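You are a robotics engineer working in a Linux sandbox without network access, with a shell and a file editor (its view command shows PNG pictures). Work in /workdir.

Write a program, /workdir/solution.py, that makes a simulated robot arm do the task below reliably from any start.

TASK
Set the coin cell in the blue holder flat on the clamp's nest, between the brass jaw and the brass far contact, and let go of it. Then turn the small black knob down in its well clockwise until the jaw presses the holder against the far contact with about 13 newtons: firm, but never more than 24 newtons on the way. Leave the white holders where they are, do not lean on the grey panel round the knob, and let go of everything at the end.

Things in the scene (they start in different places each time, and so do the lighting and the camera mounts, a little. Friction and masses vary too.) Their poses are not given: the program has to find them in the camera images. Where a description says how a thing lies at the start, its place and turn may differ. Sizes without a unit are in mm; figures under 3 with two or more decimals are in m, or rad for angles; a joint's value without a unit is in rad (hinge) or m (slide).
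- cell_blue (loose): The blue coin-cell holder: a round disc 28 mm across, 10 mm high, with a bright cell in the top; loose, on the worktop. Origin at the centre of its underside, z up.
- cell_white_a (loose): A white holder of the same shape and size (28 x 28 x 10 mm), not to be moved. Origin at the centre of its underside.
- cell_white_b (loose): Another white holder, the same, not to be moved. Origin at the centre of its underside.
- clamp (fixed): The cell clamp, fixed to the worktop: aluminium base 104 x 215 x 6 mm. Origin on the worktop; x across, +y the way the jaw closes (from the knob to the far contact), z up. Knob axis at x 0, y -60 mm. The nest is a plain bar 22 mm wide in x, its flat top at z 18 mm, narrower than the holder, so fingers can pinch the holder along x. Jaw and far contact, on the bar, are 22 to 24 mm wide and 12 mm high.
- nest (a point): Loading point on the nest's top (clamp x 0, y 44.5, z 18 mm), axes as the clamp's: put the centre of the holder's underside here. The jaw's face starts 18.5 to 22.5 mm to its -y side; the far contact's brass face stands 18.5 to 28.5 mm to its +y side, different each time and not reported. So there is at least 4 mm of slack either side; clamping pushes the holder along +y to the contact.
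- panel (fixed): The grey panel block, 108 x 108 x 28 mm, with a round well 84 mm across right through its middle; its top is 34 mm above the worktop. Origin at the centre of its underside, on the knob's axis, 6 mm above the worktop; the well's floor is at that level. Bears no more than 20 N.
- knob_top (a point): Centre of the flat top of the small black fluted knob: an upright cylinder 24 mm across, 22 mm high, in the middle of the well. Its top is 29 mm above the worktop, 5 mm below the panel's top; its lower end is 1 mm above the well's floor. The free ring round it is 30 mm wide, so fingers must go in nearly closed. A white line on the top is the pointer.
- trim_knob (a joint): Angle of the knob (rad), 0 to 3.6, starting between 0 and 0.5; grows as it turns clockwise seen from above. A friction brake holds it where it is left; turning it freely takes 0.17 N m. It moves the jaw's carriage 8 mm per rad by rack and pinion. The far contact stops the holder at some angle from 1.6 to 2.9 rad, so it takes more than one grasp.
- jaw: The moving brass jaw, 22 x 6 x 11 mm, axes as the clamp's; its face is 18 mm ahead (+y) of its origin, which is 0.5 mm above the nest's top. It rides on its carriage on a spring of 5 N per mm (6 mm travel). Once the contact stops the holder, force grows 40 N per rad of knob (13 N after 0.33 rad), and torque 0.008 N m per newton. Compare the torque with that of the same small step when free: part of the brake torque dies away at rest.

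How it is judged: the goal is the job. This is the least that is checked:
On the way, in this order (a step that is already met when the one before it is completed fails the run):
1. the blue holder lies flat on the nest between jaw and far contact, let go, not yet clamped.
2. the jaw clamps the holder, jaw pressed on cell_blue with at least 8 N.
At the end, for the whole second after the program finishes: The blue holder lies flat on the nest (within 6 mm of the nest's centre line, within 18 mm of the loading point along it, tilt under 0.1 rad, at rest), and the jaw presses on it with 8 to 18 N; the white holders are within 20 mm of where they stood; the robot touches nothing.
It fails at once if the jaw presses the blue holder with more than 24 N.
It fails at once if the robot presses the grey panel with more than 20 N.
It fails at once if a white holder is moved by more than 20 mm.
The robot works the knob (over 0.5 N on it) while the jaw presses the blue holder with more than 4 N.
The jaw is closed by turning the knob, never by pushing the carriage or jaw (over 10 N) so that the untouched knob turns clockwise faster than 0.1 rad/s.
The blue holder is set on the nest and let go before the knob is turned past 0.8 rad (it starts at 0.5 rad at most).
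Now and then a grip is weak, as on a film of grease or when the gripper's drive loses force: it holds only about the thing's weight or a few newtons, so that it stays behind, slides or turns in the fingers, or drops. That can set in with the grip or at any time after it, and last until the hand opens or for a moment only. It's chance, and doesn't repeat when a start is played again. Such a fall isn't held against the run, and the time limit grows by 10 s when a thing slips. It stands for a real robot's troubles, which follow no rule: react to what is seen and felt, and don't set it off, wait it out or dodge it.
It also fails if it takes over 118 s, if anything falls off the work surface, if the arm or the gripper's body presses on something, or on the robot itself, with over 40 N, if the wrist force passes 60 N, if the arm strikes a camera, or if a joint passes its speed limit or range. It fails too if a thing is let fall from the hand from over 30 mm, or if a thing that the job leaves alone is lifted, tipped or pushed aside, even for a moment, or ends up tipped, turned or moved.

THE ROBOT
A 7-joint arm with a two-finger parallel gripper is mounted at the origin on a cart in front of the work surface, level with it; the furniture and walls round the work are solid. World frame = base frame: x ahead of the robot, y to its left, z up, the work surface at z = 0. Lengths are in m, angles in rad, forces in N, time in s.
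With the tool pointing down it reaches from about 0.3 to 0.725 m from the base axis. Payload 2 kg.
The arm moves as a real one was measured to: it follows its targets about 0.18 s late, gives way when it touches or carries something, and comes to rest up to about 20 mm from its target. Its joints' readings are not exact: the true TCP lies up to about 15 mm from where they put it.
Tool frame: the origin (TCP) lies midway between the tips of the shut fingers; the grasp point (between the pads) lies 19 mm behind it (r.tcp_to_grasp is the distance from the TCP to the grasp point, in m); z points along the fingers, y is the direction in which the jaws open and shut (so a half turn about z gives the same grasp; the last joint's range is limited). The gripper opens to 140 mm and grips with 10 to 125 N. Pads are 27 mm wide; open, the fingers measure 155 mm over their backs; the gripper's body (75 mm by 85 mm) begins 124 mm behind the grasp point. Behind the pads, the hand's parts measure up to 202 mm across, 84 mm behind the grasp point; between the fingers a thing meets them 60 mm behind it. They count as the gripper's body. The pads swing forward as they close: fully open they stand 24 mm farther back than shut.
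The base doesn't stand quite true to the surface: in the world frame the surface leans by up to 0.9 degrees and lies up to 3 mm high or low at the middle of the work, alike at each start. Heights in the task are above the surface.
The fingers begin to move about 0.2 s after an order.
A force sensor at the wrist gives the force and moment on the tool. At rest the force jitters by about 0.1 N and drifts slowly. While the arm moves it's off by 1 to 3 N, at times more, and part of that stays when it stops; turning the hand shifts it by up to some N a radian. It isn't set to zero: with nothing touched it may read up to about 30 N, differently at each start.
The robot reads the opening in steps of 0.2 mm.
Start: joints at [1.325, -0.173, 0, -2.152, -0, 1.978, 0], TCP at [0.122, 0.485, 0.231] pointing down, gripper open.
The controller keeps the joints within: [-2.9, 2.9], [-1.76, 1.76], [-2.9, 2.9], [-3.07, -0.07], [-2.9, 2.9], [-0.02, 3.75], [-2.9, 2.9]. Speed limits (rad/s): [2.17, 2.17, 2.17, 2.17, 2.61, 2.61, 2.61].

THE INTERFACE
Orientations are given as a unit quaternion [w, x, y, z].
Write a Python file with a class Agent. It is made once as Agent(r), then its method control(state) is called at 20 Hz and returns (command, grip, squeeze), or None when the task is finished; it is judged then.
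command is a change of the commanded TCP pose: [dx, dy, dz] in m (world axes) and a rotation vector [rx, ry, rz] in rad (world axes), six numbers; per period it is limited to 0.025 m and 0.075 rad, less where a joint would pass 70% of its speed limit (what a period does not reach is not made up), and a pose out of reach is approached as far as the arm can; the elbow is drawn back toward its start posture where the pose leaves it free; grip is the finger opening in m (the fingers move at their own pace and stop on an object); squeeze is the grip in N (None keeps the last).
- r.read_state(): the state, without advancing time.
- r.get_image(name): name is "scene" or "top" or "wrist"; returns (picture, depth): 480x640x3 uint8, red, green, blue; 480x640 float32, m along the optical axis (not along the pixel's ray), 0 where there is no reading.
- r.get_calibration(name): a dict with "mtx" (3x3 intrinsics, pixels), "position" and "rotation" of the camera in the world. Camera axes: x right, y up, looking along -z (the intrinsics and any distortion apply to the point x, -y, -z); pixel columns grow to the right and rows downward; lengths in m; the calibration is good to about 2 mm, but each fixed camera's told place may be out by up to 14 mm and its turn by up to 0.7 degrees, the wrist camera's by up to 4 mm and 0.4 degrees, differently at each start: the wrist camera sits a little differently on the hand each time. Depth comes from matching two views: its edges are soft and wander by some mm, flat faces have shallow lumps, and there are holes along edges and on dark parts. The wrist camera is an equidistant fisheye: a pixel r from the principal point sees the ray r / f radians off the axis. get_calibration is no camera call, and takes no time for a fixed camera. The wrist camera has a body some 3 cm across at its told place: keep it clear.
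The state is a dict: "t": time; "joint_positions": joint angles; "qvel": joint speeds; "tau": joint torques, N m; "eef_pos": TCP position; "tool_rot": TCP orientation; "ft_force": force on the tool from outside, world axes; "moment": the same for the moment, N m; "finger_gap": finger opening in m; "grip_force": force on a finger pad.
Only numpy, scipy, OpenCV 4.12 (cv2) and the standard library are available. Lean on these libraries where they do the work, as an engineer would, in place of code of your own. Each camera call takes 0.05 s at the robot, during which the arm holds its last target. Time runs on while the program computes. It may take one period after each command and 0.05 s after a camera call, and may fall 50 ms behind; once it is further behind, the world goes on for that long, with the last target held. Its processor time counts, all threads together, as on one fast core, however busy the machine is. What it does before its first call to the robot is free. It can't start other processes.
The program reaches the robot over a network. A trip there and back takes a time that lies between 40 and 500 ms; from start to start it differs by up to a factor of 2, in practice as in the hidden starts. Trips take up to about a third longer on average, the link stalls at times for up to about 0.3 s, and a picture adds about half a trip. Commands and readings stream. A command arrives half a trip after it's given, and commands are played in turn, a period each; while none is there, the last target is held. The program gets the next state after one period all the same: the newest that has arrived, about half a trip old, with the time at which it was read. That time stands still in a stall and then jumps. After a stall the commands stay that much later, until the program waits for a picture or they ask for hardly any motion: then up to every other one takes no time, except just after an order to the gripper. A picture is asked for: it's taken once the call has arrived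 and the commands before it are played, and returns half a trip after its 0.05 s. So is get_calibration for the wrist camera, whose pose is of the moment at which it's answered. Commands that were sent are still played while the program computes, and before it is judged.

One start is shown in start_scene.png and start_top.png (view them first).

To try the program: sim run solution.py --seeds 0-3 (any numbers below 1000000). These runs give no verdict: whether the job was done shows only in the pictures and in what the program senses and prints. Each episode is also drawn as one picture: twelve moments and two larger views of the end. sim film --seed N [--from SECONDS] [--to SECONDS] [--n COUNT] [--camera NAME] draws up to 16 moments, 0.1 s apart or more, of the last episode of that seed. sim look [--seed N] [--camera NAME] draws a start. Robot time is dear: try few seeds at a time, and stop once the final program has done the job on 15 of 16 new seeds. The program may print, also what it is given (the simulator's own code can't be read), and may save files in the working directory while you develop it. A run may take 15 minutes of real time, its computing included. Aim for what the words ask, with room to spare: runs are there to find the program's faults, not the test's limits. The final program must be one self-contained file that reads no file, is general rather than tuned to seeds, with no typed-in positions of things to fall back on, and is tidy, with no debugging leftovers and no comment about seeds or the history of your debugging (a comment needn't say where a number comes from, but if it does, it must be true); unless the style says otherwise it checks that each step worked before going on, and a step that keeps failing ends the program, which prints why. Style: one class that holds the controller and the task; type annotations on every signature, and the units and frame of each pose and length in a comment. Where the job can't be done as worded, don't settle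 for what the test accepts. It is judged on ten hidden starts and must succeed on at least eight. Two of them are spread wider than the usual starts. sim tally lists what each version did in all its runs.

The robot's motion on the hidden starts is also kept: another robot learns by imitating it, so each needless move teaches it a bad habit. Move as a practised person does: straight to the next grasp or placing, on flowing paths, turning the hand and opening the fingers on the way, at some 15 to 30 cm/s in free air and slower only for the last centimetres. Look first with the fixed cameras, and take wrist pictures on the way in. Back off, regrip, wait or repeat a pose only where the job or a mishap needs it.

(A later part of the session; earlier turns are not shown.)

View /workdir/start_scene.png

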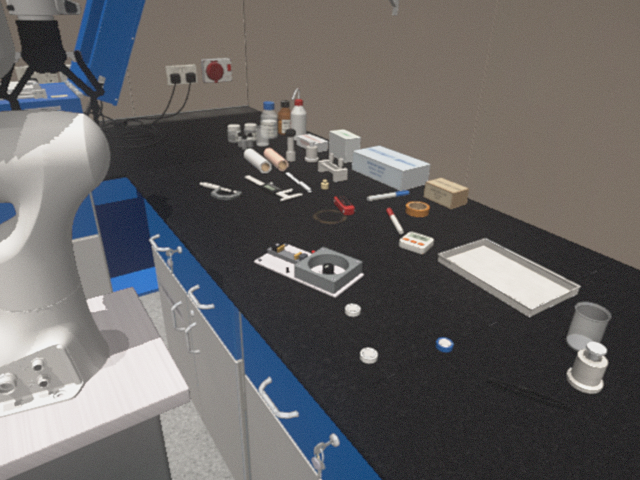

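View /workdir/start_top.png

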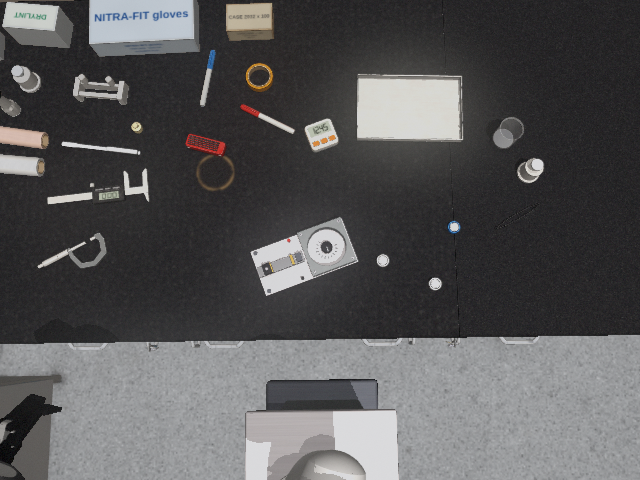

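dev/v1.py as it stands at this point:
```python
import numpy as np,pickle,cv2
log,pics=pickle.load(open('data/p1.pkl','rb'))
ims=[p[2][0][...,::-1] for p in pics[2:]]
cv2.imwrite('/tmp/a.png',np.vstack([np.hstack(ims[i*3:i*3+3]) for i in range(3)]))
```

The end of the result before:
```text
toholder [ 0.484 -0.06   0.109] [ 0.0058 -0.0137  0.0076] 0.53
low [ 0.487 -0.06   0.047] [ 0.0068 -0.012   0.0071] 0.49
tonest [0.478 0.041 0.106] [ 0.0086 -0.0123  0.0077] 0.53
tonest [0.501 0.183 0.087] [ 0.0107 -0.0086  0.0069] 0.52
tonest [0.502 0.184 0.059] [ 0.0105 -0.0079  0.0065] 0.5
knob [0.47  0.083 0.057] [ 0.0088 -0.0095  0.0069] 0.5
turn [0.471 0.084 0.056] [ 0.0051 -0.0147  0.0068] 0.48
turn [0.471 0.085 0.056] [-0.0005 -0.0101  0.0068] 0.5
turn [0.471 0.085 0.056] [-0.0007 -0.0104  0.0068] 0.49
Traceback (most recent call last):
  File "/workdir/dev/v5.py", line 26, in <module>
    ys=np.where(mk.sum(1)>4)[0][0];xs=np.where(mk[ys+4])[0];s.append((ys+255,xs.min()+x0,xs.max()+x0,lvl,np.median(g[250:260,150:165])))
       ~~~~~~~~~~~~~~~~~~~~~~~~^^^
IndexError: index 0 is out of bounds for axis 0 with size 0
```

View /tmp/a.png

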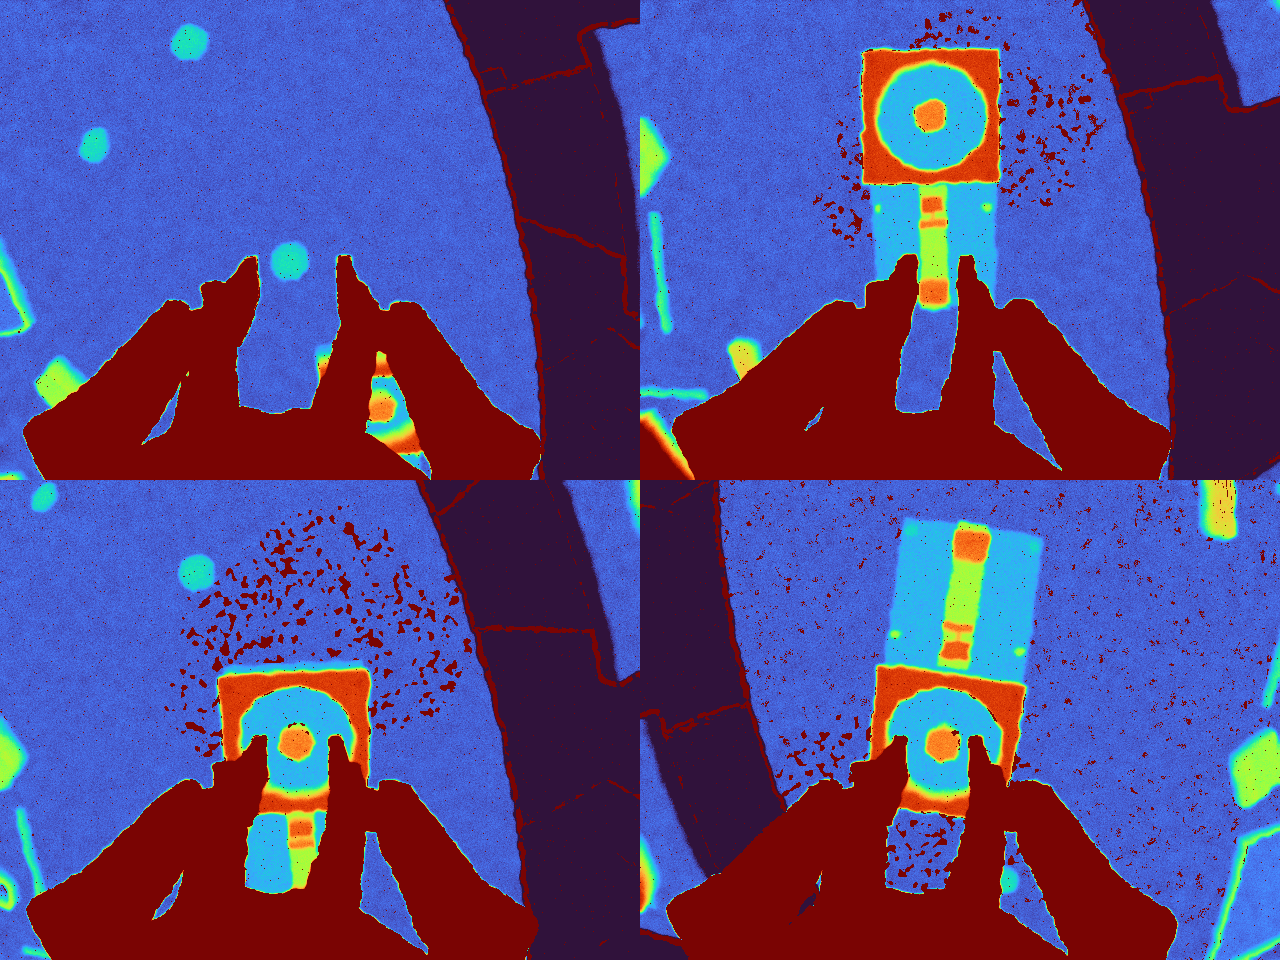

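```bash
cd /workdir; cat > dev/v6.py <<'E'
import numpy as np,pickle,cv2,glob
rows=[]
for f in sorted(glob.glob('data/p0*')):
    d=pickle.load(open(f,'rb'));im,dep,c=d['wrist']
    z=lambda im,x,y,w,h,s,gm=.5:cv2.resize((255*(im[y:y+h,x:x+w,::-1]/255)**gm).astype(np.uint8),None,fx=s,fy=s,interpolation=cv2.INTER_NEAREST)
    zi=cv2.applyColorMap(np.clip((dep-.14)/.1*255,0,255).astype(np.uint8),cv2.COLORMAP_TURBO)[...,::-1]
    rows.append(np.hstack([z(im,110,245,90,80,4),z(im,395,245,90,80,4),z(zi,110,245,90,80,4,1),z(zi,395,245,90,80,4,1)]))
    print(im[290,165],im[260,150],im[290,430])
cv2.imwrite('/tmp/a.png',np.vstack(rows))
E
python3 dev/v6.py
```

View /tmp/a.png

```text
[18 19 21] [49 46 46] [54 52 49]
[17 17 17] [44 43 45] [16 15 17]
[18 16 18] [55 53 53] [20 18 19]
[17 14 18] [45 44 45] [16 13 15]
```

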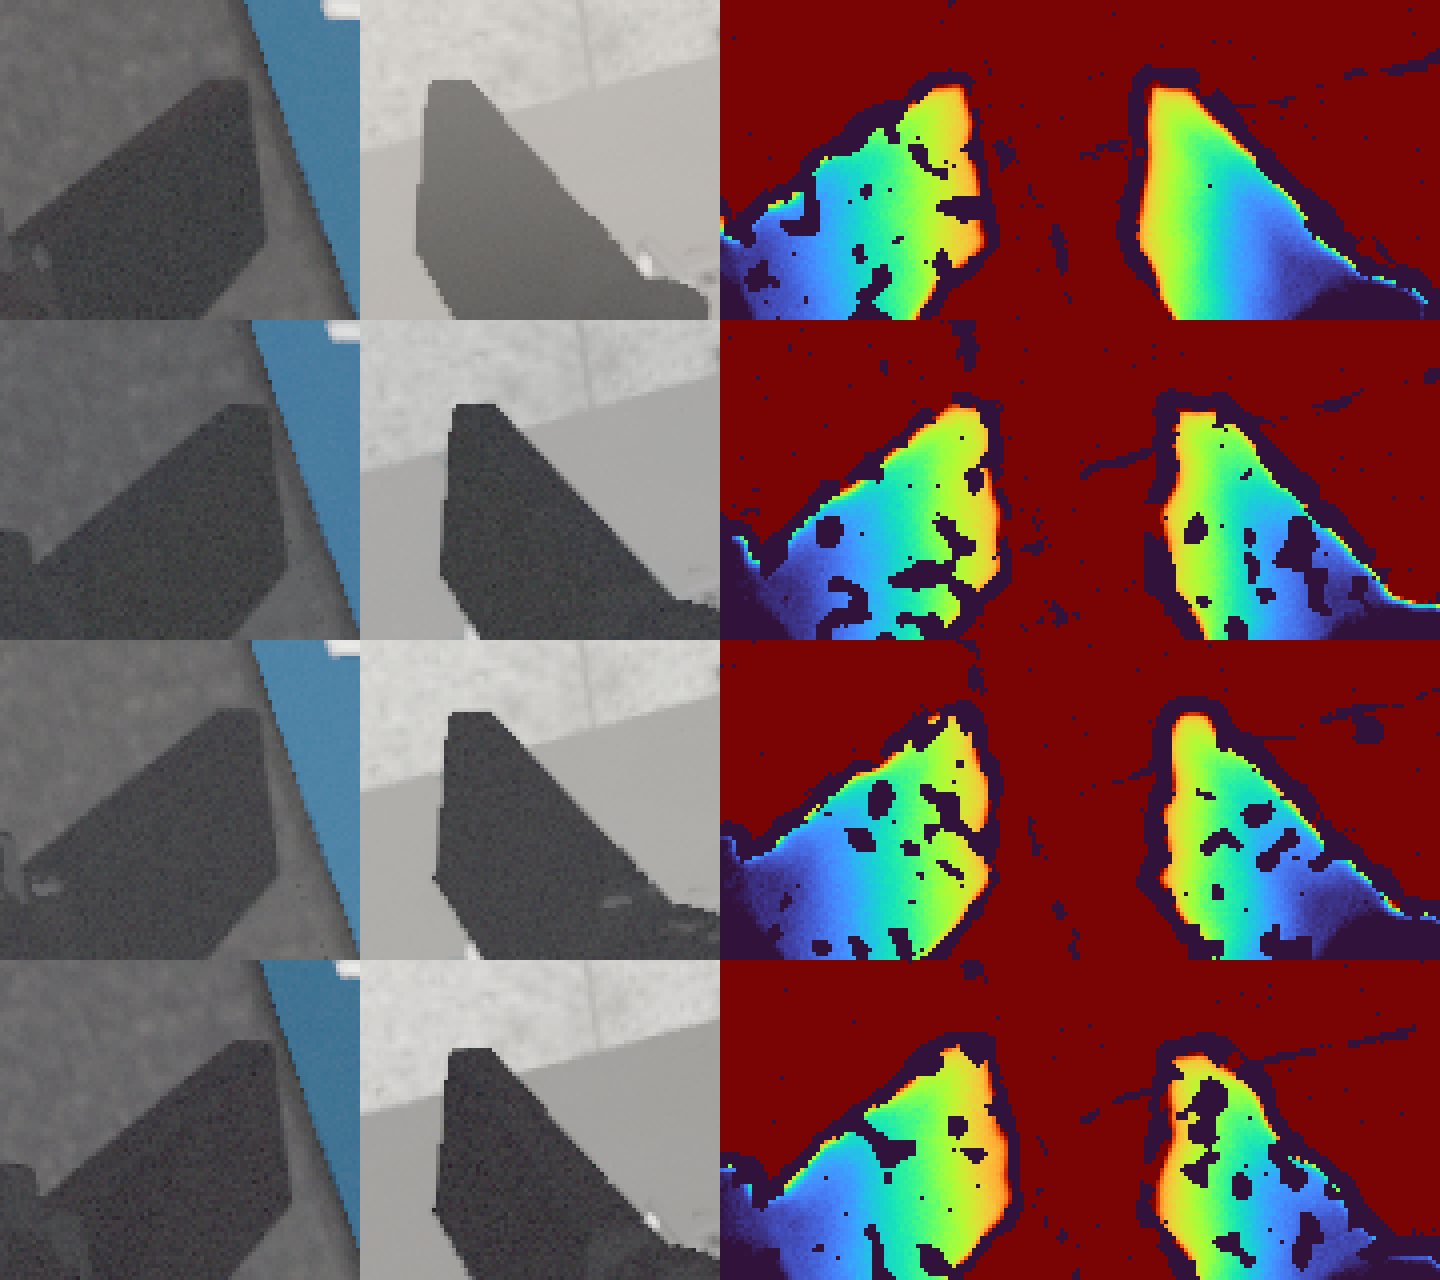

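```bash
cd /workdir; cat > solution.py <<'E'
"""Load the blue coin-cell holder into the clamp and tighten the jaw to about 13 N.

Units are m, rad, N and s. A frame is a 4x4 pose in the world frame unless said otherwise. "World" is the base
frame as the joint readings give it: their error drops out, because every target is last measured from the hand.
"""
from collections import deque
from typing import Any, Callable, Generator, Optional, Sequence

import cv2
import numpy as np
from scipy import ndimage
from scipy.optimize import least_squares
from scipy.spatial.transform import Rotation

Array = np.ndarray
Steps = Generator[Array, None, Any]  # yields one pose command a period

DT = 0.05  # s, control period
UP = np.array([0.0, 0.0, 1.0])  # world axes

# Arm: modified Denavit-Hartenberg rows (a in m, d in m, alpha in rad), and its impedance as fitted to test moves.
LINKS = ((0, 0.333, 0), (0, 0, -np.pi / 2), (0, 0.316, np.pi / 2), (0.0825, 0, np.pi / 2),
         (-0.0825, 0.384, -np.pi / 2), (0, 0, np.pi / 2), (0.088, 0, np.pi / 2))
FLANGE_Z, TCP_Z = 0.107, 0.350866  # m, along z of the last link's frame
START_JOINTS = np.array([1.325, -0.173, 0, -2.152, 0, 1.978, 0])  # rad, the controller's first target
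JOINT_STIFFNESS = np.diag([40.0, 30, 50, 25, 35, 25, 10])  # N m/rad
JOINT_DAMPING = np.diag([4.0, 6, 5, 5, 3, 2, 1])  # N m s/rad
FLANGE_STIFFNESS = np.diag([400.0] * 3 + [15.0] * 3)  # N/m and N m/rad
FLANGE_DAMPING = np.diag([37.0] * 3 + [2.0] * 3)  # N s/m and N m s/rad
JOINT_FRICTION = np.array([0.89, 1.07, 0.48, 0.85, 0.80, 0.74, 0.47])  # N m
JOINT_BIAS = np.array([-0.32, 1.68, 0.48, -0.59, -0.05, -0.13, -0.06])  # N m
ELBOW_RETURN = 0.028  # share of joint 3's angle that the controller takes back each period
WRIST_RANGE = 2.7  # rad either way, the part of the last joint's range that is used

# Motion.
SPEED, CREEP = 0.28, 0.04  # m/s, in free air and over the last centimetres
ACCEL = 0.6  # m/s^2
YAW_SPEED = 1.1  # rad/s
HOVER = 0.060  # m, fingertips above the worktop for pictures and for passing over the clamp
BUMP_FORCE = 14.0  # N, a change of wrist force that stops a descent
TRIES = 4  # attempts at a step before giving up

# Hand. Lengths in m, tool frame.
OPENING = 0.042  # finger gap round the holder and round the knob
PAD_HALF_WIDTH, PAD_THICKNESS = 0.0135, 0.0075
OPEN_TIP_Z = -0.024  # fingertips when fully open
HOLDER_SQUEEZE, KNOB_SQUEEZE = 40.0, 80.0  # N

# Holder. Lengths in m.
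HOLDER_RADIUS, HOLDER_HEIGHT, CELL_RADIUS = 0.014, 0.010, 0.010

# Clamp. Lengths in m, clamp frame: origin on the worktop, +y from the knob to the far contact, z up.
NEST = np.array([0.0, 0.0445, 0.018])
KNOB_TOP = np.array([0.0, -0.060, 0.029])
KNOB_RADIUS, WELL_RADIUS = 0.012, 0.042
KNOB_GRIP_Z = 0.014  # fingertips while turning
PANEL_HALF, PANEL_Z = 0.054, 0.034
BASE_HALF, BASE_Y, BASE_Z = 0.052, (-0.120, 0.095), 0.006
BAR_HALF = 0.011
BRASS_Z = 0.030  # top of the jaw and the far contact
CONTACT_THICKNESS = 0.003  # brass plate of the far contact, along y
JAW_Y0 = 0.022  # jaw's face at knob angle 0
JAW_PER_RAD = 0.008
FORCE_PER_RAD = 40.0  # N/rad of knob once the holder is stopped
TORQUE_PER_RAD = 0.008 * FORCE_PER_RAD  # N m/rad
FREE_TORQUE = 0.17  # N m
GOAL_FORCE = 13.0  # N


class Agent:
    """Controller and task. The task is a generator that control() advances by one period."""

    def __init__(self, r: Any) -> None:
        self.r = r
        self.state: dict = {}
        self.task = self._run()
        self.grip, self.squeeze = 0.14, HOLDER_SQUEEZE  # m, N

        # TCP poses, world frame: the one the controller holds, and the path that the hand should follow.
        self.target = self._links(START_JOINTS)[-1] @ self._frame((0, 0, TCP_Z))
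        self.pos = self.target[:3, 3].copy()  # m
        self.yaw = self._heading(self.target)  # rad, of the tool's x axis, with the hand pointing down
        self.path: deque = deque([self._hand(self.pos, self.yaw)] * 40, maxlen=40)
        self.lag = 6  # periods from a command to the state that shows it
        self.sliding = np.zeros(7)  # -1 to 1, the way each joint's friction is being overcome
        self.trim = np.zeros(6)  # m and rad, world axes: integral of the tracking error
        self.error = np.zeros(6)  # m and rad, world axes: path minus hand

        # The latest picture.
        self.calibration: dict = {}
        self.mount = np.eye(4)  # wrist camera in the tool frame
        self.camera = np.eye(4)
        self.mtx = np.eye(3)
        self.fisheye = False
        self.rgb = np.zeros((480, 640, 3), np.float32)
        self.cloud = np.zeros((480, 640, 3), np.float32)  # m, world frame, NaN without a reading
        self.rays: dict = {}  # per camera: each pixel's point at 1 m depth, camera frame

        self.clamp = np.eye(4)
        self.holder = np.zeros(3)  # m, world frame: centre of the blue holder's top

    def control(self, state: dict) -> Optional[tuple]:
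        self.state = state
        try:
            return next(self.task), self.grip, self.squeeze
        except StopIteration:
            return None
        except RuntimeError as reason:
            print(f"Giving up at {state['t']:.1f} s: {reason}")
            return None

    # ---------------------------------------------------------------- task

    def _run(self) -> Steps:
        self._calibrate_wrist()
        self._survey()
        yield from self._load()
        yield from self._tighten()

    def _survey(self) -> None:
        """Find the clamp and the blue holder anywhere within reach in the top picture."""
        for _ in range(TRIES):
            self._look("top")
            reach = self._frame((0.5, 0, 0))
            clamp = self._match_clamp(reach, (0.36, 0.70), np.arange(0, 2 * np.pi, 0.1), 0.004)
            holder = self._find_holder(reach @ self._frame((0, 0, HOLDER_HEIGHT)), (0.25, 0.60), 0.002)
            if clamp is not None and holder is not None:
                self.clamp, self.holder = clamp, holder
                return
        raise RuntimeError("the top camera does not show the clamp and the blue holder")

    def _load(self) -> Steps:
        """Pick and place until the holder is seen lying on the nest. Ends above the knob."""
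        for attempt in range(TRIES + 1):
            if (yield from self._pick(first=attempt == 0)) and (yield from self._place()):
                return
            yield from self._find_again()
            if self._on_nest():
                yield from self._view_from_knob()
                return
        raise RuntimeError("the holder could not be set on the nest")

    def _pick(self, first: bool) -> Steps:
        """Grip the holder. Returns whether it is between the fingers."""
        self.grip = OPENING
        yaw = self._reachable(self._heading(self.clamp) + np.pi / 2, self.holder)
        above = np.r_[self.holder[:2], self._over_clamp()]
        if first:
            approach = above + 0.35 * (self.pos - above) * (1, 1, 0) + 0.08 * UP
            yield from self._travel([approach, above], yaw)
        elif np.linalg.norm(above - self.pos) > 0.04:
            yield from self._travel([above], yaw)
        if first or np.linalg.norm(self.camera[:3, 3] - (self._tool() @ self.mount)[:3, 3]) > 0.02:
            yield from self._pause_and_look()
            table = self._worktop(self.pos)
            seen = self._find_holder(table @ self._frame((0, 0, HOLDER_HEIGHT)), (0.08, 0.08), 0.0005)
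            if seen is None:
                return False
            if first:
                self.clamp[:3, 3] += seen - self.holder  # the top camera errs alike on both
            self.holder = seen
        tips = self.holder - (HOLDER_HEIGHT - 0.0015) * UP
        if not (yield from self._descend(tips, 0.016, 0.003, self._clear_yaw(tips))):
            return False
        gap = yield from self._close(HOLDER_SQUEEZE)
        return abs(gap - 2 * HOLDER_RADIUS) < 0.003

    def _place(self) -> Steps:
        """Carry the holder to the nest and let go. Returns whether it is seen there from above the knob."""
        def lost() -> bool:
            return self.state["finger_gap"] < 2 * HOLDER_RADIUS - 0.004

        yaw = self._reachable(self._heading(self.clamp) + np.pi / 2, self.clamp[:3, 3])
        for _ in range(TRIES):
            above = self._apply(self.clamp, (0, NEST[1], HOVER))
            if not (yield from self._travel([np.r_[self.pos[:2], above[2]], above], yaw, stop=lost)):
                return False
            yield from self._pause_and_look()
            self._locate_clamp(coarse=True)
            tool = self._tool()
            held = self._find_holder(self._frame(tool[:3, 3] + 0.008 * UP), (0.025, 0.025), 0.0005)
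            if lost() or held is None or held[2] < tool[2, 3] - 0.003:
                return False
            yaw = self._reachable(self._heading(self.clamp) + np.pi / 2, self.clamp[:3, 3])
            underside = tool[:3, :3].T @ (held - tool[:3, 3]) + (0, 0, HOLDER_HEIGHT)  # m, tool frame
            tips = self._apply(self.clamp, NEST) - self._hand(self.pos, yaw)[:3, :3] @ underside
            seated = yield from self._descend(tips - 0.001 * UP, 0.019, 0.0018, yaw, lost)
            if lost():
                return False
            if seated:
                yield from self._open()
                yield from self._view_from_knob()
                return self._on_nest()
        raise RuntimeError("the holder does not go down between the jaw and the far contact")

    def _view_from_knob(self) -> Steps:
        """Move on to just short of the knob, from where the nest shows between the fingers, and look."""
        above = self._apply(self.clamp, (0, KNOB_TOP[1] + 0.018, HOVER - 0.005))
        yaw = self._reachable(self._heading(self.clamp) + np.pi / 2, above)
        yield from self._travel([np.r_[self.pos[:2], above[2]], above], yaw)
        yield from self._pause_and_look()
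        self._locate_clamp(coarse=False)
        self._see_holder_on_nest()

    def _see_holder_on_nest(self) -> None:
        seen = self._find_holder(self.clamp @ self._frame(NEST + HOLDER_HEIGHT * UP), (0.03, 0.04), 0.0005)
        self.holder = seen if seen is not None else self._apply(self.clamp, NEST * (1, 1, 0))

    def _on_nest(self) -> bool:
        x, y, z = self._apply(np.linalg.inv(self.clamp), self.holder) - NEST - HOLDER_HEIGHT * UP
        return abs(x) < 0.0045 and abs(y) < 0.017 and abs(z) < 0.003

    def _find_again(self) -> Steps:
        """After a mishap: open, come up and look for the holder, from higher up if it is not in sight."""
        print(f"{self.state['t']:.1f} s: the holder is not where it should be, looking for it")
        self.grip = OPENING
        for rise, turn in ((0, 0), (0.06, 0), (0.12, 1.5)):
            spot = np.r_[self.pos[:2], max(self.pos[2], self._over_clamp() + rise)]
            yield from self._travel([spot], self._reachable(self.yaw - turn, spot))
            yield from self._wait(lambda: self.state["finger_gap"] > OPENING - 0.004, 1.5)
            yield from self._pause_and_look()
            table = self._worktop(self.pos)
            seen = self._find_holder(table @ self._frame((0, 0, 0.015)), (0.25, 0.25), 0.001)
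            if seen is not None:
                self.holder = self._find_holder(self._frame(seen), (0.02, 0.02), 0.0005)
                if self.holder is not None:
                    return
        raise RuntimeError("the holder is out of sight, or no longer lies cell up")

    def _tighten(self) -> Steps:
        """Turn the knob until the force is right, as felt on the way and as seen afterwards."""
        angle = self._pointer()
        jaw, contact = self._brass_faces()
        touch = angle + (contact - jaw - 2 * HOLDER_RADIUS) / JAW_PER_RAD  # rad, knob angle at which force begins
        print(f"angle {angle:.3f} jaw {jaw*1e3:.2f} ({(JAW_Y0+angle*JAW_PER_RAD)*1e3:.2f}) contact {contact*1e3:.2f} touch {touch:.3f}")
        grasp = self._apply(self.clamp, (0, KNOB_TOP[1], KNOB_GRIP_Z))
        yield from self._descend(grasp, 0.024, 0.003, self.yaw)
        torque_zero = self._torque()
        gap = yield from self._close(KNOB_SQUEEZE)
        felt = yield from self._turn(touch - angle, torque_zero)
        yield from self._open()
        yield from self._travel([self._apply(self.clamp, (0, KNOB_TOP[1], HOVER - 0.005))], self.yaw)
        yield from self._pause_and_look()
        self._locate_clamp(coarse=False)
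        self._see_holder_on_nest()
        angle = self._pointer()
        print(f"gap {gap} felt {felt} seen {(angle - touch) * FORCE_PER_RAD:.1f} angle {angle:.3f}", self._brass_faces(), self._on_nest())

    def _turn(self, free: float, torque_zero: float) -> Steps:
        """Turn the gripped knob clockwise; force is expected to begin after `free` rad."""
        start = self._heading(self._tool())
        self.yaw = start
        turned, speed = 0.0, 0.0
        goal = free + GOAL_FORCE / FORCE_PER_RAD
        while turned < goal - 1e-4:
            slow = 0.35
            speed = min(speed + 3 * DT, YAW_SPEED, np.sqrt(slow ** 2 + 4 * max(free - 0.35 - turned, 0)))
            turned = min(turned + speed * DT, goal)
            yield self._follow(self.pos, start - turned, gain=0.0)
        yield from self._wait(lambda: False, 1.0, gain=0.0)
        return (start - self._heading(self._tool()) - free) * FORCE_PER_RAD

    def _torque(self) -> float:
        """N m about the tool's axis, positive when something resists a clockwise turn."""
        return float(-self._tool()[:3, 2] @ self.state["moment"])

    def _over_clamp(self) -> float:
        """m, world z at which the fingertips pass over the clamp."""
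        return float(self.clamp[2, 3] + HOVER)

    def _reachable(self, yaw: float, pos: Array) -> float:
        """The hand's yaw nearest to `yaw` that the last joint allows at `pos` (m, world frame)."""
        bearing = np.arctan2(pos[1], pos[0])
        wrist = self._wrap(yaw - bearing)
        return float(bearing + np.clip(wrist, -WRIST_RANGE + 0.2, WRIST_RANGE - 0.2))

    def _clear_yaw(self, tips: Array) -> float:
        """The yaw nearest the present one at which the open fingers fit round `tips` (m, world frame)."""
        points = self.cloud[::2, ::2].reshape(-1, 3) - tips
        radius = np.hypot(points[:, 0], points[:, 1])
        points = points[(radius > HOLDER_RADIUS + 0.005) & (radius < 0.06) & (points[:, 2] > 0.003)
                        & (points[:, 2] + tips[2] < self.clamp[2, 3] + PANEL_Z + 0.005)]

        def cost(yaw: float) -> float:
            x, y, _ = np.abs(points @ self._hand(tips, yaw)[:3, :3]).T
            hits = (x < PAD_HALF_WIDTH + 0.004) & (y > OPENING / 2 - 0.004) & (y < OPENING / 2 + PAD_THICKNESS + 0.005)
            return max(int(hits.sum()) - 3, 0) + abs(yaw - self.yaw)

        return min((self._reachable(self.yaw + turn, tips) for turn in np.linspace(-1.6, 1.6, 33)), key=cost)

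    # -------------------------------------------------------------- motion

    def _follow(self, pos: Array, yaw: float, gain: Any = 0.07) -> Array:
        """The command that takes the hand on to `pos` (m, world frame) and `yaw`.

        The arm is a soft spring with sticking joints, so its target is set ahead of the path by the deflection
        that friction and damping cause, and by the integral (times `gain`) of the error that is left.
        """
        hand, tool = self._hand(pos, yaw), self._tool()
        twist = self._twist(self.path[-1], hand)
        self.pos, self.yaw = np.array(pos), yaw
        self.path.append(hand)
        recent = [self.path[-1 - self.lag - k] for k in range(-1, 4)]
        due = min(recent, key=lambda pose: np.linalg.norm(pose[:3] - tool[:3]))
        self.error = self._twist(tool, due)
        slow = np.linalg.norm(recent[0][:3, 3] - recent[-1][:3, 3]) < 0.02
        correction = gain * slow * self.error
        self.trim = np.clip(self.trim + correction, -0.02, 0.02)

        joints = self.state["joint_positions"]
        links = self._links(joints)
        jacobian, flange = self._jacobian(links, TCP_Z), self._jacobian(links, FLANGE_Z)
        inverse = np.linalg.pinv(jacobian)
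        step = inverse @ twist
        elbow = -ELBOW_RETURN * joints[2] * (np.eye(7) - inverse @ jacobian)[:, 2]
        push = np.clip((step + elbow + inverse @ correction) / 0.001, -0.6, 0.6)
        self.sliding = np.clip(self.sliding + push, -1, 1)
        torque = (0.9 * JOINT_FRICTION * self.sliding - JOINT_BIAS
                  + 0.5 * (flange.T @ FLANGE_DAMPING @ flange + JOINT_DAMPING) @ step / DT)
        lead = jacobian @ np.linalg.solve(flange.T @ FLANGE_STIFFNESS @ flange + JOINT_STIFFNESS, torque)

        command = self._twist(self.target, self._displace(hand, lead + self.trim))
        command[:3] *= min(1.0, 0.022 / (np.linalg.norm(command[:3]) + 1e-12))
        command[3:] *= min(1.0, 0.07 / (np.linalg.norm(command[3:]) + 1e-12))
        self.target = self._displace(self.target, command)
        return command

    def _travel(self, points: Sequence[Array], yaw: float, creep: float = 0.0, tolerance: float = np.inf,
                stop: Callable[[], bool] = bool) -> Steps:
        """Move through `points` (m, world frame) with rounded corners, turning to `yaw` on the way.

        The last `creep` m are taken slowly, and entered only when the hand is within `tolerance` m of the path
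        sideways. Returns False if `stop` ended the move.
        """
        corners = np.vstack([self.pos, *points])
        along = np.r_[0, np.cumsum(np.linalg.norm(np.diff(corners, axis=0), axis=1) + 1e-9)]
        marks = np.linspace(0, along[-1], 400)
        line = np.stack([np.interp(marks, along, axis) for axis in corners.T], axis=1)
        blend = int(np.clip(400 * (0.01 if creep else 0.02 + 0.1 * along[-1]) / along[-1], 1, 120))
        padded = np.pad(line, ((blend, blend), (0, 0)), "reflect", reflect_type="odd")
        line = ndimage.gaussian_filter1d(padded, blend / 2, axis=0, radius=blend)[blend:-blend]
        along = np.r_[0, np.cumsum(np.linalg.norm(np.diff(line, axis=0), axis=1) + 1e-9)]

        length, yaw0 = along[-1], self.yaw
        fast = max(length - creep, 1e-6)
        top = min(SPEED, fast * YAW_SPEED / (1.5 * abs(yaw - yaw0) + 1e-9))
        done, speed, patience = 0.0, 0.0, 2.0
        while done < length:
            if stop():
                while speed > 0:
                    speed = max(speed - 2 * ACCEL * DT, 0)
                    done += speed * DT
                    yield self._follow(np.array([np.interp(done, along, axis) for axis in line.T]), self.yaw)
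                return False
            ahead = max(fast - done - speed * DT, 0)
            speed = min(speed + ACCEL * DT, top if done < fast else CREEP,
                        np.sqrt((CREEP if creep else 0.015) ** 2 + 1.4 * ACCEL * ahead))
            if fast <= done < fast + 0.003 and np.linalg.norm(self.error[:2]) > tolerance and patience > 0:
                speed, patience = 0.0, patience - DT
            done += speed * DT
            share = min(done / fast, 1.0)
            yield self._follow(np.array([np.interp(done, along, axis) for axis in line.T]),
                               yaw0 + (yaw - yaw0) * share ** 2 * (3 - 2 * share))
        return True

    def _descend(self, tips: Array, creep: float, tolerance: float, yaw: float,
                 stop: Callable[[], bool] = bool) -> Steps:
        """Line up over `tips` (m, world frame) and come straight down the last `creep` m.

        Returns whether the hand got there.
        """
        force = self.state["ft_force"][2]

        def blocked() -> bool:
            return stop() or self.state["ft_force"][2] - force > BUMP_FORCE

        def arrived() -> bool:
            return self.state["eef_pos"][2] - tips[2] < 0.004

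        entry = np.r_[tips[:2], (self.pos[2] + tips[2] + creep) / 2]
        if not (yield from self._travel([entry, tips], yaw, creep, tolerance, blocked)):
            return False
        return (yield from self._wait(lambda: arrived() or blocked(), 1.0 + self.lag * DT)) and arrived()

    def _wait(self, until: Callable[[], bool], limit: float, gain: float = 0.07) -> Steps:
        """Stay in place for at most `limit` s. Returns whether the condition came true."""
        for _ in range(round(limit / DT)):
            if until():
                return True
            yield self._follow(self.pos, self.yaw, gain)
        return until()

    def _close(self, squeeze: float) -> Steps:
        """Shut the fingers with `squeeze` N. Returns the gap in m."""
        self.grip, self.squeeze = 0.0, squeeze
        yield from self._wait(lambda: self.state["grip_force"] > 0.5 * squeeze, 0.8 + self.lag * DT, gain=0.0)
        return self.state["finger_gap"]

    def _open(self) -> Steps:
        self.grip = OPENING
        if not (yield from self._wait(lambda: self.state["finger_gap"] > 0.031, 3.0, gain=0.0)):
            raise RuntimeError("the fingers do not open")

    def _pause_and_look(self) -> Steps:
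        yield from self._wait(bool, 3 * DT)
        self._look("wrist")
        self.path.extend([self.path[-1]] * self.path.maxlen)

    # -------------------------------------------------------------- vision

    def _look(self, name: str) -> None:
        """Take a picture and make it the latest, with its camera pose and point cloud."""
        if name not in self.calibration:
            self._read_calibration(name)
        picture, depth = self.r.get_image(name)
        self.state = self.r.read_state()
        told = self.calibration[name]
        self.fisheye, self.mtx, self.rgb = name == "wrist", told["mtx"], picture.astype(np.float32)
        self.camera = self._tool() @ self.mount if self.fisheye else self._pose(told["position"], told["rotation"])
        self.camera = self.camera.copy()
        points = self.rays[name] * np.where(depth > 0, depth, np.nan)[..., None]
        self.cloud = cv2.transform(points, self.camera[:3])

    def _read_calibration(self, name: str) -> None:
        told = self.calibration[name] = self.r.get_calibration(name)
        mtx = told["mtx"]
        x, y = np.meshgrid(np.float32((np.arange(640) - mtx[0, 2]) / mtx[0, 0]),
                           np.float32((np.arange(480) - mtx[1, 2]) / mtx[1, 1]))
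        scale = 1.0
        if name == "wrist":
            self.mount = np.linalg.inv(self._tool()) @ self._pose(told["position"], told["rotation"])
            angle = np.hypot(x, y) + 1e-9
            scale = np.tan(angle) / angle
        self.rays[name] = np.dstack([x * scale, -y * scale, -np.ones_like(x)])

    def _calibrate_wrist(self) -> None:
        """Correct the wrist camera's mount from the open fingertips, and time the link."""
        began = self.state["t"]
        self._look("wrist")
        trip = (self.state["t"] - began - 0.05) / 2  # s
        self.lag = int(np.clip(round((trip + 0.16) / DT), 3, 20))
        inner, outer = self.state["finger_gap"] / 2, self.state["finger_gap"] / 2 + PAD_THICKNESS
        edges = np.vstack([edge for side in (-1, 1) for edge in (
            self._edge((-PAD_HALF_WIDTH, side * inner), (PAD_HALF_WIDTH, side * inner), OPEN_TIP_Z, (0, -side), 16),
            self._edge((-PAD_HALF_WIDTH, side * inner), (-PAD_HALF_WIDTH, side * outer), OPEN_TIP_Z, (-1, 0), 8))])
        tool = self._tool()
        seen, share = self._align(tool, edges, (0.006, 0.002, 0.001), rising=True)
        shift = np.linalg.inv(tool) @ seen
        print('mount', self._apply(shift, (0, 0, OPEN_TIP_Z)) - (0, 0, OPEN_TIP_Z), share, self.lag)
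        if share > 0.7 and np.linalg.norm(shift[:3, 3]) < 0.008:
            self.mount = np.linalg.inv(shift) @ self.mount

    def _sample(self, image: Array, points: Array) -> Array:
        """Values of an image from the latest camera at a 2-D array of points (m, world frame)."""
        local = self._apply(np.linalg.inv(self.camera), points)
        flat = local[..., :2] * (-1, 1) / local[..., 2:]
        if self.fisheye:
            pixels = cv2.fisheye.distortPoints(flat.reshape(-1, 1, 2), self.mtx, np.zeros(4)).reshape(flat.shape)
        else:
            pixels = cv2.transform(flat, self.mtx[:2])
        return cv2.remap(image, np.float32(pixels), None, cv2.INTER_LINEAR)

    @staticmethod
    def _grid(half: Sequence[float], step: float) -> Array:
        """Points (m) on a frame's xy plane within `half` of its origin, x along the rows."""
        x, y = np.meshgrid(*(np.arange(-round(h / step), round(h / step) + 1) * step for h in half), indexing="ij")
        return np.dstack([x, y, np.zeros_like(x)])

    def _worktop(self, near: Array) -> Array:
        """A frame on the worktop below `near` (m, world frame), z along its normal."""
        points = self.cloud[::6, ::6].reshape(-1, 3) - near * (1, 1, 0)
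        points = points[(np.hypot(points[:, 0], points[:, 1]) < 0.2) & (np.abs(points[:, 2]) < 0.035)]
        if len(points) < 300:
            raise RuntimeError("the wrist camera does not see the worktop")
        design = np.c_[points[:, :2], np.ones(len(points))]
        fit = least_squares(lambda plane: design @ plane - points[:, 2], [0, 0, np.percentile(points[:, 2], 35)],
                            jac=lambda _: design, loss="cauchy", f_scale=0.001, ftol=1e-3).x
        frame = self._frame((*near[:2], fit[2]))
        frame[:3, :3] = Rotation.from_rotvec([fit[1], -fit[0], 0]).as_matrix()
        return frame

    def _find_holder(self, plane: Array, half: Sequence[float], step: float) -> Optional[Array]:
        """Centre of the holder's top (m, world frame): a blue ring round a bright cell, near the given plane."""
        points = self._apply(plane, self._grid(np.add(half, 0.018), step))
        red, _, blue = cv2.split(self._sample(self.rgb, points))
        blueness = np.clip((blue - red) / (blue + red + 20), 0, 0.3)
        radius = np.linalg.norm(self._grid((0.018, 0.018), step), axis=2)
        ring = np.float32(np.clip((0.002 - abs(radius - (CELL_RADIUS + HOLDER_RADIUS) / 2)) / step + 0.5, 0, 1))
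        score = cv2.matchTemplate(blueness, ring, cv2.TM_CCOEFF_NORMED)
        score[cv2.matchTemplate(blueness, ring / ring.sum(), cv2.TM_CCORR) < 0.08] = 0
        _, best, _, (column, row) = cv2.minMaxLoc(score)
        if best < 0.5:
            return None
        patch = points[row:row + len(ring), column:column + len(ring)]
        cell = (radius < HOLDER_RADIUS - 0.002) * np.clip(
            0.15 - blueness[row:row + len(ring), column:column + len(ring)], 0, 0.1)
        centre = np.average(patch.reshape(-1, 3), axis=0, weights=cell.ravel() + 1e-9)
        if not self.fisheye:
            return centre
        heights = self._sample(self.cloud, patch)[radius < 0.007, 2]
        if not np.isfinite(heights).any():
            return None
        ray = centre - self.camera[:3, 3]
        return centre + ray * (np.nanmedian(heights) - centre[2]) / ray[2]

    def _match_clamp(self, table: Array, half: Sequence[float], yaws: Array, step: float) -> Optional[Array]:
        """The clamp's frame, roughly: match its shades and heights within `half` (m) of a worktop frame."""
        points = self._apply(table, self._grid(half, step) + 0.025 * UP)
        shade = self._sample(self.rgb, points).mean(axis=2)
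        height = np.nan_to_num(self._sample(self.cloud, points)[..., 2] - table[2, 3])
        height = np.where(height > PANEL_Z + 0.02, 0, np.maximum(height, -0.01))
        image = np.float32(np.dstack([np.minimum(shade / 160, 1), height / PANEL_Z]))
        grid = self._grid((0.135, 0.135), step)
        best, found = 0.5, None
        for yaw in yaws:
            x, y, _ = (grid @ self._frame((0, 0, 0), yaw)[:3, :3]).transpose(2, 0, 1)
            radius = np.hypot(x, y - KNOB_TOP[1])
            model = np.zeros(x.shape + (2,), np.float32) + np.float32([0.2, 0])
            base = (abs(x) < BASE_HALF) & (y > BASE_Y[0]) & (y < BASE_Y[1])
            model[base] = 1, BASE_Z / PANEL_Z
            model[base & (abs(x) < BAR_HALF) & (y > 0)] = 0.6, 0.7
            model[(abs(x) < PANEL_HALF) & (abs(y - KNOB_TOP[1]) < PANEL_HALF) & (radius > WELL_RADIUS)] = 0.8, 1
            model[radius < KNOB_RADIUS] = 0.2, KNOB_TOP[2] / PANEL_Z
            _, score, _, (column, row) = cv2.minMaxLoc(cv2.matchTemplate(image, model, cv2.TM_CCOEFF_NORMED))
            if score > best:
                origin = points[row + len(grid) // 2, column + len(grid) // 2] - 0.025 * table[:3, 2]
                best, found = score, table @ self._frame((0, 0, 0), yaw)
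                found[:3, 3] = origin
        print('match', best)
        return found

    def _locate_clamp(self, coarse: bool) -> None:
        """Measure the clamp's frame in the latest wrist picture, from the worktop and the panel's edges."""
        table, yaw = self._worktop(self.clamp[:3, 3]), self._heading(self.clamp)
        guess = table @ self._frame((0, 0, 0), yaw)
        if coarse:
            guess = self._match_clamp(table, (0.175, 0.175), yaw + np.linspace(-0.08, 0.08, 5), 0.002)
            if guess is None:
                raise RuntimeError("the wrist camera does not show the clamp")
        left, right, near, far = -PANEL_HALF, PANEL_HALF, KNOB_TOP[1] - PANEL_HALF, KNOB_TOP[1] + PANEL_HALF
        turn = np.linspace(0, 2 * np.pi, 48, endpoint=False)
        radial = np.c_[np.cos(turn), np.sin(turn), 0 * turn]
        edges = np.vstack([
            self._edge((left, near), (left, far), PANEL_Z, (-1, 0), 24),
            self._edge((right, near), (right, far), PANEL_Z, (1, 0), 24),
            self._edge((left, near), (right, near), PANEL_Z, (0, -1), 24),
            self._edge((left, far), (right, far), PANEL_Z, (0, 1), 24),
            self._edge((-BASE_HALF, 0.01), (-BASE_HALF, BASE_Y[1]), BASE_Z, (-1, 0), 16),
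            self._edge((BASE_HALF, 0.01), (BASE_HALF, BASE_Y[1]), BASE_Z, (1, 0), 16),
            np.c_[(0, KNOB_TOP[1], BASE_Z) + WELL_RADIUS * radial, radial]])
        unknown = np.nan_to_num(self.cloud[..., 2], nan=0.0)
        hand = cv2.dilate(np.float32(unknown > table[2, 3] + PANEL_Z + 0.01), np.ones((15, 15)))
        edges = edges[self._sample(hand, self._apply(guess, edges[None, :, :3]))[0] == 0]
        clamp, share = self._align(guess, edges, (0.005, 0.003, 0.0015), rising=False)
        print('clamp', (np.linalg.inv(guess) @ clamp)[:3, 3].round(4), (np.linalg.inv(self.clamp) @ clamp)[:3, 3].round(4), self._heading(clamp), len(edges), share)
        if share < 0.4:
            raise RuntimeError("the clamp's edges do not fit the wrist picture")
        self.clamp = clamp

    @staticmethod
    def _edge(start: Sequence[float], end: Sequence[float], z: float, normal: Sequence[float], count: int) -> Array:
        """Rows of point (m) and outward normal along a straight edge at height z, in a model's frame."""
        points = np.linspace(start, end, count + 4)[2:-2]
        return np.c_[points, np.tile([z, *normal, 0], (count, 1))]

    def _align(self, frame: Array, edges: Array, reaches: Sequence[float], rising: bool) -> tuple[Array, float]:
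        """Shift a model's frame, and turn it about z, until its edges lie on the picture's.

        Edges are sought within each of `reaches` (m) in turn; `rising` ones are brighter outside.
        Returns the frame and the share of edge points that fit.
        """
        gray = self.rgb.mean(axis=2)
        points, normals = edges[:, :3], edges[:, 3:]
        share = 0.0
        for reach in reaches:
            offsets = np.arange(-reach - 0.001, reach + 0.001, 0.0001)
            profile = self._sample(gray, self._apply(frame, points[:, None] + offsets[:, None] * normals[:, None]))
            if rising:
                profile = np.minimum(profile, 2.5 * profile.min(axis=1, keepdims=True) + 10)
            slope = ndimage.gaussian_filter1d(profile, 4, axis=1, order=1)[:, 10:-10]
            shift = offsets[10:-10][np.argmax(slope if rising else abs(slope), axis=1)]
            rays = points - self._apply(np.linalg.inv(frame), self.camera[:3, 3])
            design = np.c_[normals[:, :2], -(normals * rays).sum(axis=1) / rays[:, 2],
                           10 * np.cross(points, normals)[:, 2]]
            fit = least_squares(lambda x: design @ x - shift, np.zeros(4), jac=lambda _: design,
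                                loss="soft_l1" if reach > 0.004 else "cauchy", f_scale=reach / 8, ftol=1e-4)
            frame = frame @ self._frame(fit.x[:3], 10 * fit.x[3])
            share = float(np.mean(abs(fit.fun) < 0.0005))
        return frame, share

    def _pointer(self) -> float:
        """The knob's angle (rad) from its white line, which lies along the clamp's -x at angle 0."""
        grid = self._grid((0.011, 0.011), 0.0002)
        shade = self._sample(self.rgb, self._apply(self.clamp, grid + KNOB_TOP)).mean(axis=2)
        inside = np.linalg.norm(grid, axis=2) < KNOB_RADIUS - 0.002
        shade, points = shade[inside], grid[inside][:, :2]
        dark, bright = np.median(shade), np.percentile(shade, 99)
        if bright < 1.4 * dark:
            raise RuntimeError("the knob's pointer cannot be seen")
        weights = np.maximum(shade - dark - 0.3 * (bright - dark), 0)
        middle = np.average(points, axis=0, weights=weights)
        line = np.linalg.eigh(np.cov(points.T, aweights=weights))[1][:, 1]
        x, y = line * np.sign(line @ middle)
        print('pointer', np.arctan2(y, -x), np.arctan2(middle[1], -middle[0]), dark, bright)
        return self._wrap(np.arctan2(y, -x) - 1.8) + 1.8

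    def _brass_faces(self) -> tuple[float, float]:
        """Clamp y (m) of the jaw's face and the far contact's, from where their brass tops end."""
        grid = self._grid((0.006, 0.036), 0.0001) + (0, 0.048, BRASS_Z)
        red, _, blue = cv2.split(self._sample(self.rgb, self._apply(self.clamp, grid)))
        brass = np.maximum(red - blue, 0).mean(axis=0)
        fall = -ndimage.gaussian_filter1d(brass, 4, order=1)
        y = grid[0, :, 1]
        jaw, back = (y[part][np.argmax(fall[part])] for part in (y < 0.05, y > 0.06))
        return float(jaw), float(back - CONTACT_THICKNESS)

    # ------------------------------------------------------------ geometry

    def _tool(self) -> Array:
        """The TCP's frame as last read."""
        return self._pose(self.state["eef_pos"], self.state["tool_rot"])

    def _hand(self, pos: Array, yaw: float) -> Array:
        """The TCP's frame at `pos` (m, world frame), pointing down with its x axis at `yaw`."""
        return self._frame(pos, yaw) @ np.diag([1.0, -1, -1, 1])

    @staticmethod
    def _frame(origin: Sequence[float], yaw: float = 0.0) -> Array:
        c, s = np.cos(yaw), np.sin(yaw)
        return np.array([[c, -s, 0, origin[0]], [s, c, 0, origin[1]], [0, 0, 1, origin[2]], [0, 0, 0, 1]])

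    def _pose(self, origin: Array, quaternion: Array) -> Array:
        frame = self._frame(origin)
        frame[:3, :3] = Rotation.from_quat(quaternion, scalar_first=True).as_matrix()
        return frame

    @staticmethod
    def _apply(frame: Array, points: Any) -> Array:
        return np.asarray(points) @ frame[:3, :3].T + frame[:3, 3]

    @staticmethod
    def _heading(frame: Array) -> float:
        """Yaw (rad) of a frame's x axis."""
        return float(np.arctan2(frame[1, 0], frame[0, 0]))

    @staticmethod
    def _wrap(angle: float) -> float:
        return float((angle + np.pi) % (2 * np.pi) - np.pi)

    @staticmethod
    def _twist(start: Array, end: Array) -> Array:
        """Shift (m) and rotation vector (rad), world axes, from one frame to another."""
        return np.r_[end[:3, 3] - start[:3, 3], cv2.Rodrigues(end[:3, :3] @ start[:3, :3].T)[0].ravel()]

    def _displace(self, frame: Array, twist: Array) -> Array:
        moved = self._frame(frame[:3, 3] + twist[:3])
        moved[:3, :3] = Rotation.from_rotvec(twist[3:]).as_matrix() @ frame[:3, :3]
        return moved

    def _links(self, joints: Array) -> Array:
        """The frames of the seven links."""
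        frames = [np.eye(4)]
        for (a, d, alpha), angle in zip(LINKS, joints):
            c, s = np.cos(alpha), np.sin(alpha)
            bend = np.array([[1, 0, 0, a], [0, c, -s, 0], [0, s, c, 0], [0, 0, 0, 1]])
            frames.append(frames[-1] @ bend @ self._frame((0, 0, d), angle))
        return np.array(frames[1:])

    def _jacobian(self, links: Array, z: float) -> Array:
        """World-axis Jacobian of the point `z` m along the last link's axis."""
        axes, point = links[:, :3, 2], self._apply(links[-1], (0, 0, z))
        return np.vstack([np.cross(axes, point - links[:, :3, 3]).T, axes.T])
E
cat > dev/t_vis.py <<'E'
import sys,pickle,glob,time,numpy as np,cv2
sys.path.insert(0,'.')
from solution import *
np.set_printoptions(precision=4,suppress=True)
class Fake:
    def get_image(s,n): return s.d[n][:2]
    def get_calibration(s,n): return s.d[n][2]
    def read_state(s): return s.d['st']
for f in sorted(glob.glob('data/p0*')):
    r=Fake();r.d=pickle.load(open(f,'rb'));a=Agent(r);a.state=r.d['st']
    t=time.process_time();a._calibrate_wrist();t1=time.process_time();a._survey();print(f,a.holder,a.clamp[:3,3],a._heading(a.clamp),t1-t,time.process_time()-t1)
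log,pics=pickle.load(open('data/p1.pkl','rb'))
r=Fake();a=Agent(r);r.d={'st':pics[1][5],'top':pics[0][2]+(pics[0][4],),'wrist':pics[1][2]+(pics[1][4],)};a.state=r.d['st']
a._calibrate_wrist();a._survey()
for i,p in enumerate(pics[2:-1]):
    r.d={'st':p[5],'wrist':p[2]+(p[4],)};t=time.process_time();a._look('wrist');print('---',p[0],p[5]['eef_pos'])
    if i<3:
        h=a._find_holder(a._worktop(a.holder)@a._frame((0,0,.01)),(.08,.08),.0005);print(h,a._worktop(a.holder)[2,3])
        if i==0:a.clamp[:3,3]+=h-a.holder
    else:
        a._locate_clamp(i<5);print(a._apply(a.clamp,KNOB_TOP),a._pointer(),a._brass_faces())
    print('cpu',time.process_time()-t)
E
OMP_NUM_THREADS=1 OPENBLAS_NUM_THREADS=1 python3 dev/t_vis.py
```

```text
mount [0.0043 0.0001 0.009 ] 0.7708333333333334 3
match 0.8664961457252502
data/p0_24672.pkl [ 0.4985 -0.0023  0.01  ] [0.556 0.164 0.   ] 0.30000000000000004 0.03477891599999994 1.412631384
mount [ 0.0034 -0.0025  0.0027] 0.7291666666666666 3
match 0.8493109941482544
data/p0_27326.pkl [ 0.4927 -0.0586  0.01  ] [0.492 0.144 0.   ] -0.3831853071795861 0.10935438000000008 1.4946127420000002
mount [ 0.0015 -0.0018  0.0028] 0.6875 3
match 0.8707901239395142
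data/p0_4971.pkl [ 0.5588 -0.2911  0.01  ] [0.564 0.176 0.   ] 0.09999999999999999 0.0950239100000001 1.9060193549999997
mount [ 0.0026 -0.0012  0.0001] 1.0 3
match 0.8651374578475952
data/p0_62719.pkl [ 0.4272 -0.1259  0.01  ] [0.556 0.12  0.   ] -0.28318530717958645 0.07924657199999974 2.453639525999999
mount [ 0.0035 -0.0025  0.0027] 0.75 3
match 0.8493109941482544
--- toholder [ 0.4837 -0.0599  0.1094]
[ 0.4952 -0.065   0.0201] 0.01032024776345755
cpu 0.03272466900000026
--- low [ 0.4872 -0.0601  0.047 ]
[ 0.495  -0.0639  0.0195] 0.009732792629492285
cpu 0.03445107900000011
--- tonest [0.4779 0.041  0.1059]
[ 0.4964 -0.0631  0.0215] 0.011734932135070568
cpu 0.03225132100000039
--- tonest [0.5013 0.1835 0.0874]
match 0.8109058737754822
clamp [ 0.0004 -0.0013 -0.0241] [ 0.0008 -0.0014 -0.0243] -0.3307971599540903 169 0.5502958579881657
pointer 0.4121275345555517 0.42110389116027747 40.550457 167.96242
[0.4749 0.0795 0.0151] 0.41212753455555173 (0.0315, 0.07880000000000001)
cpu 0.12487214100000088
--- tonest [0.5023 0.1835 0.0585]
match 0.789139449596405
clamp [ 0.0018 -0.0011 -0.0216] [-0.0005  0.      0.0021] -0.33217827075014467 168 0.5535714285714286
pointer 0.4156994631448872 0.41393943442650294 48.40332 188.28293
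[0.4743 0.0797 0.0172] 0.41569946314488715 (0.0313, 0.0785)
cpu 0.13110403700000006
--- knob [0.4701 0.0834 0.0566]
clamp [ 0.0008 -0.0019 -0.0104] [ 0.001 -0.002  0.011] -0.33086885406117067 98 0.5714285714285714
pointer 0.5073806795449339 1.0579082972850673 57.277996 218.07549
[0.4746 0.0776 0.0283] 0.5073806795449338 (0.0325, 0.0764)
cpu 0.04325862000000136
--- turn [0.4708 0.0843 0.0563]
clamp [-0.0062 -0.0022  0.0012] [-0.0061 -0.0023  0.0113] -0.331801405662484 113 0.5575221238938053
pointer -2.091243283895604 -1.7893522294044368 27.896484 135.24403
[0.4681 0.0777 0.0399] 4.191942023283982 (0.0282, 0.0709)
cpu 0.048141592000000344
--- turn [0.4707 0.0851 0.0563]
clamp [ 0.      0.0035 -0.0046] [-0.      0.0035 -0.0056] -0.32925117434130347 123 0.5609756097560976
pointer 1.138149480691278 0.5243610700023322 39.18099 205.09814
[0.4696 0.0808 0.0342] 1.138149480691278 (0.0293, 0.0728)
cpu 0.04452837300000034
```

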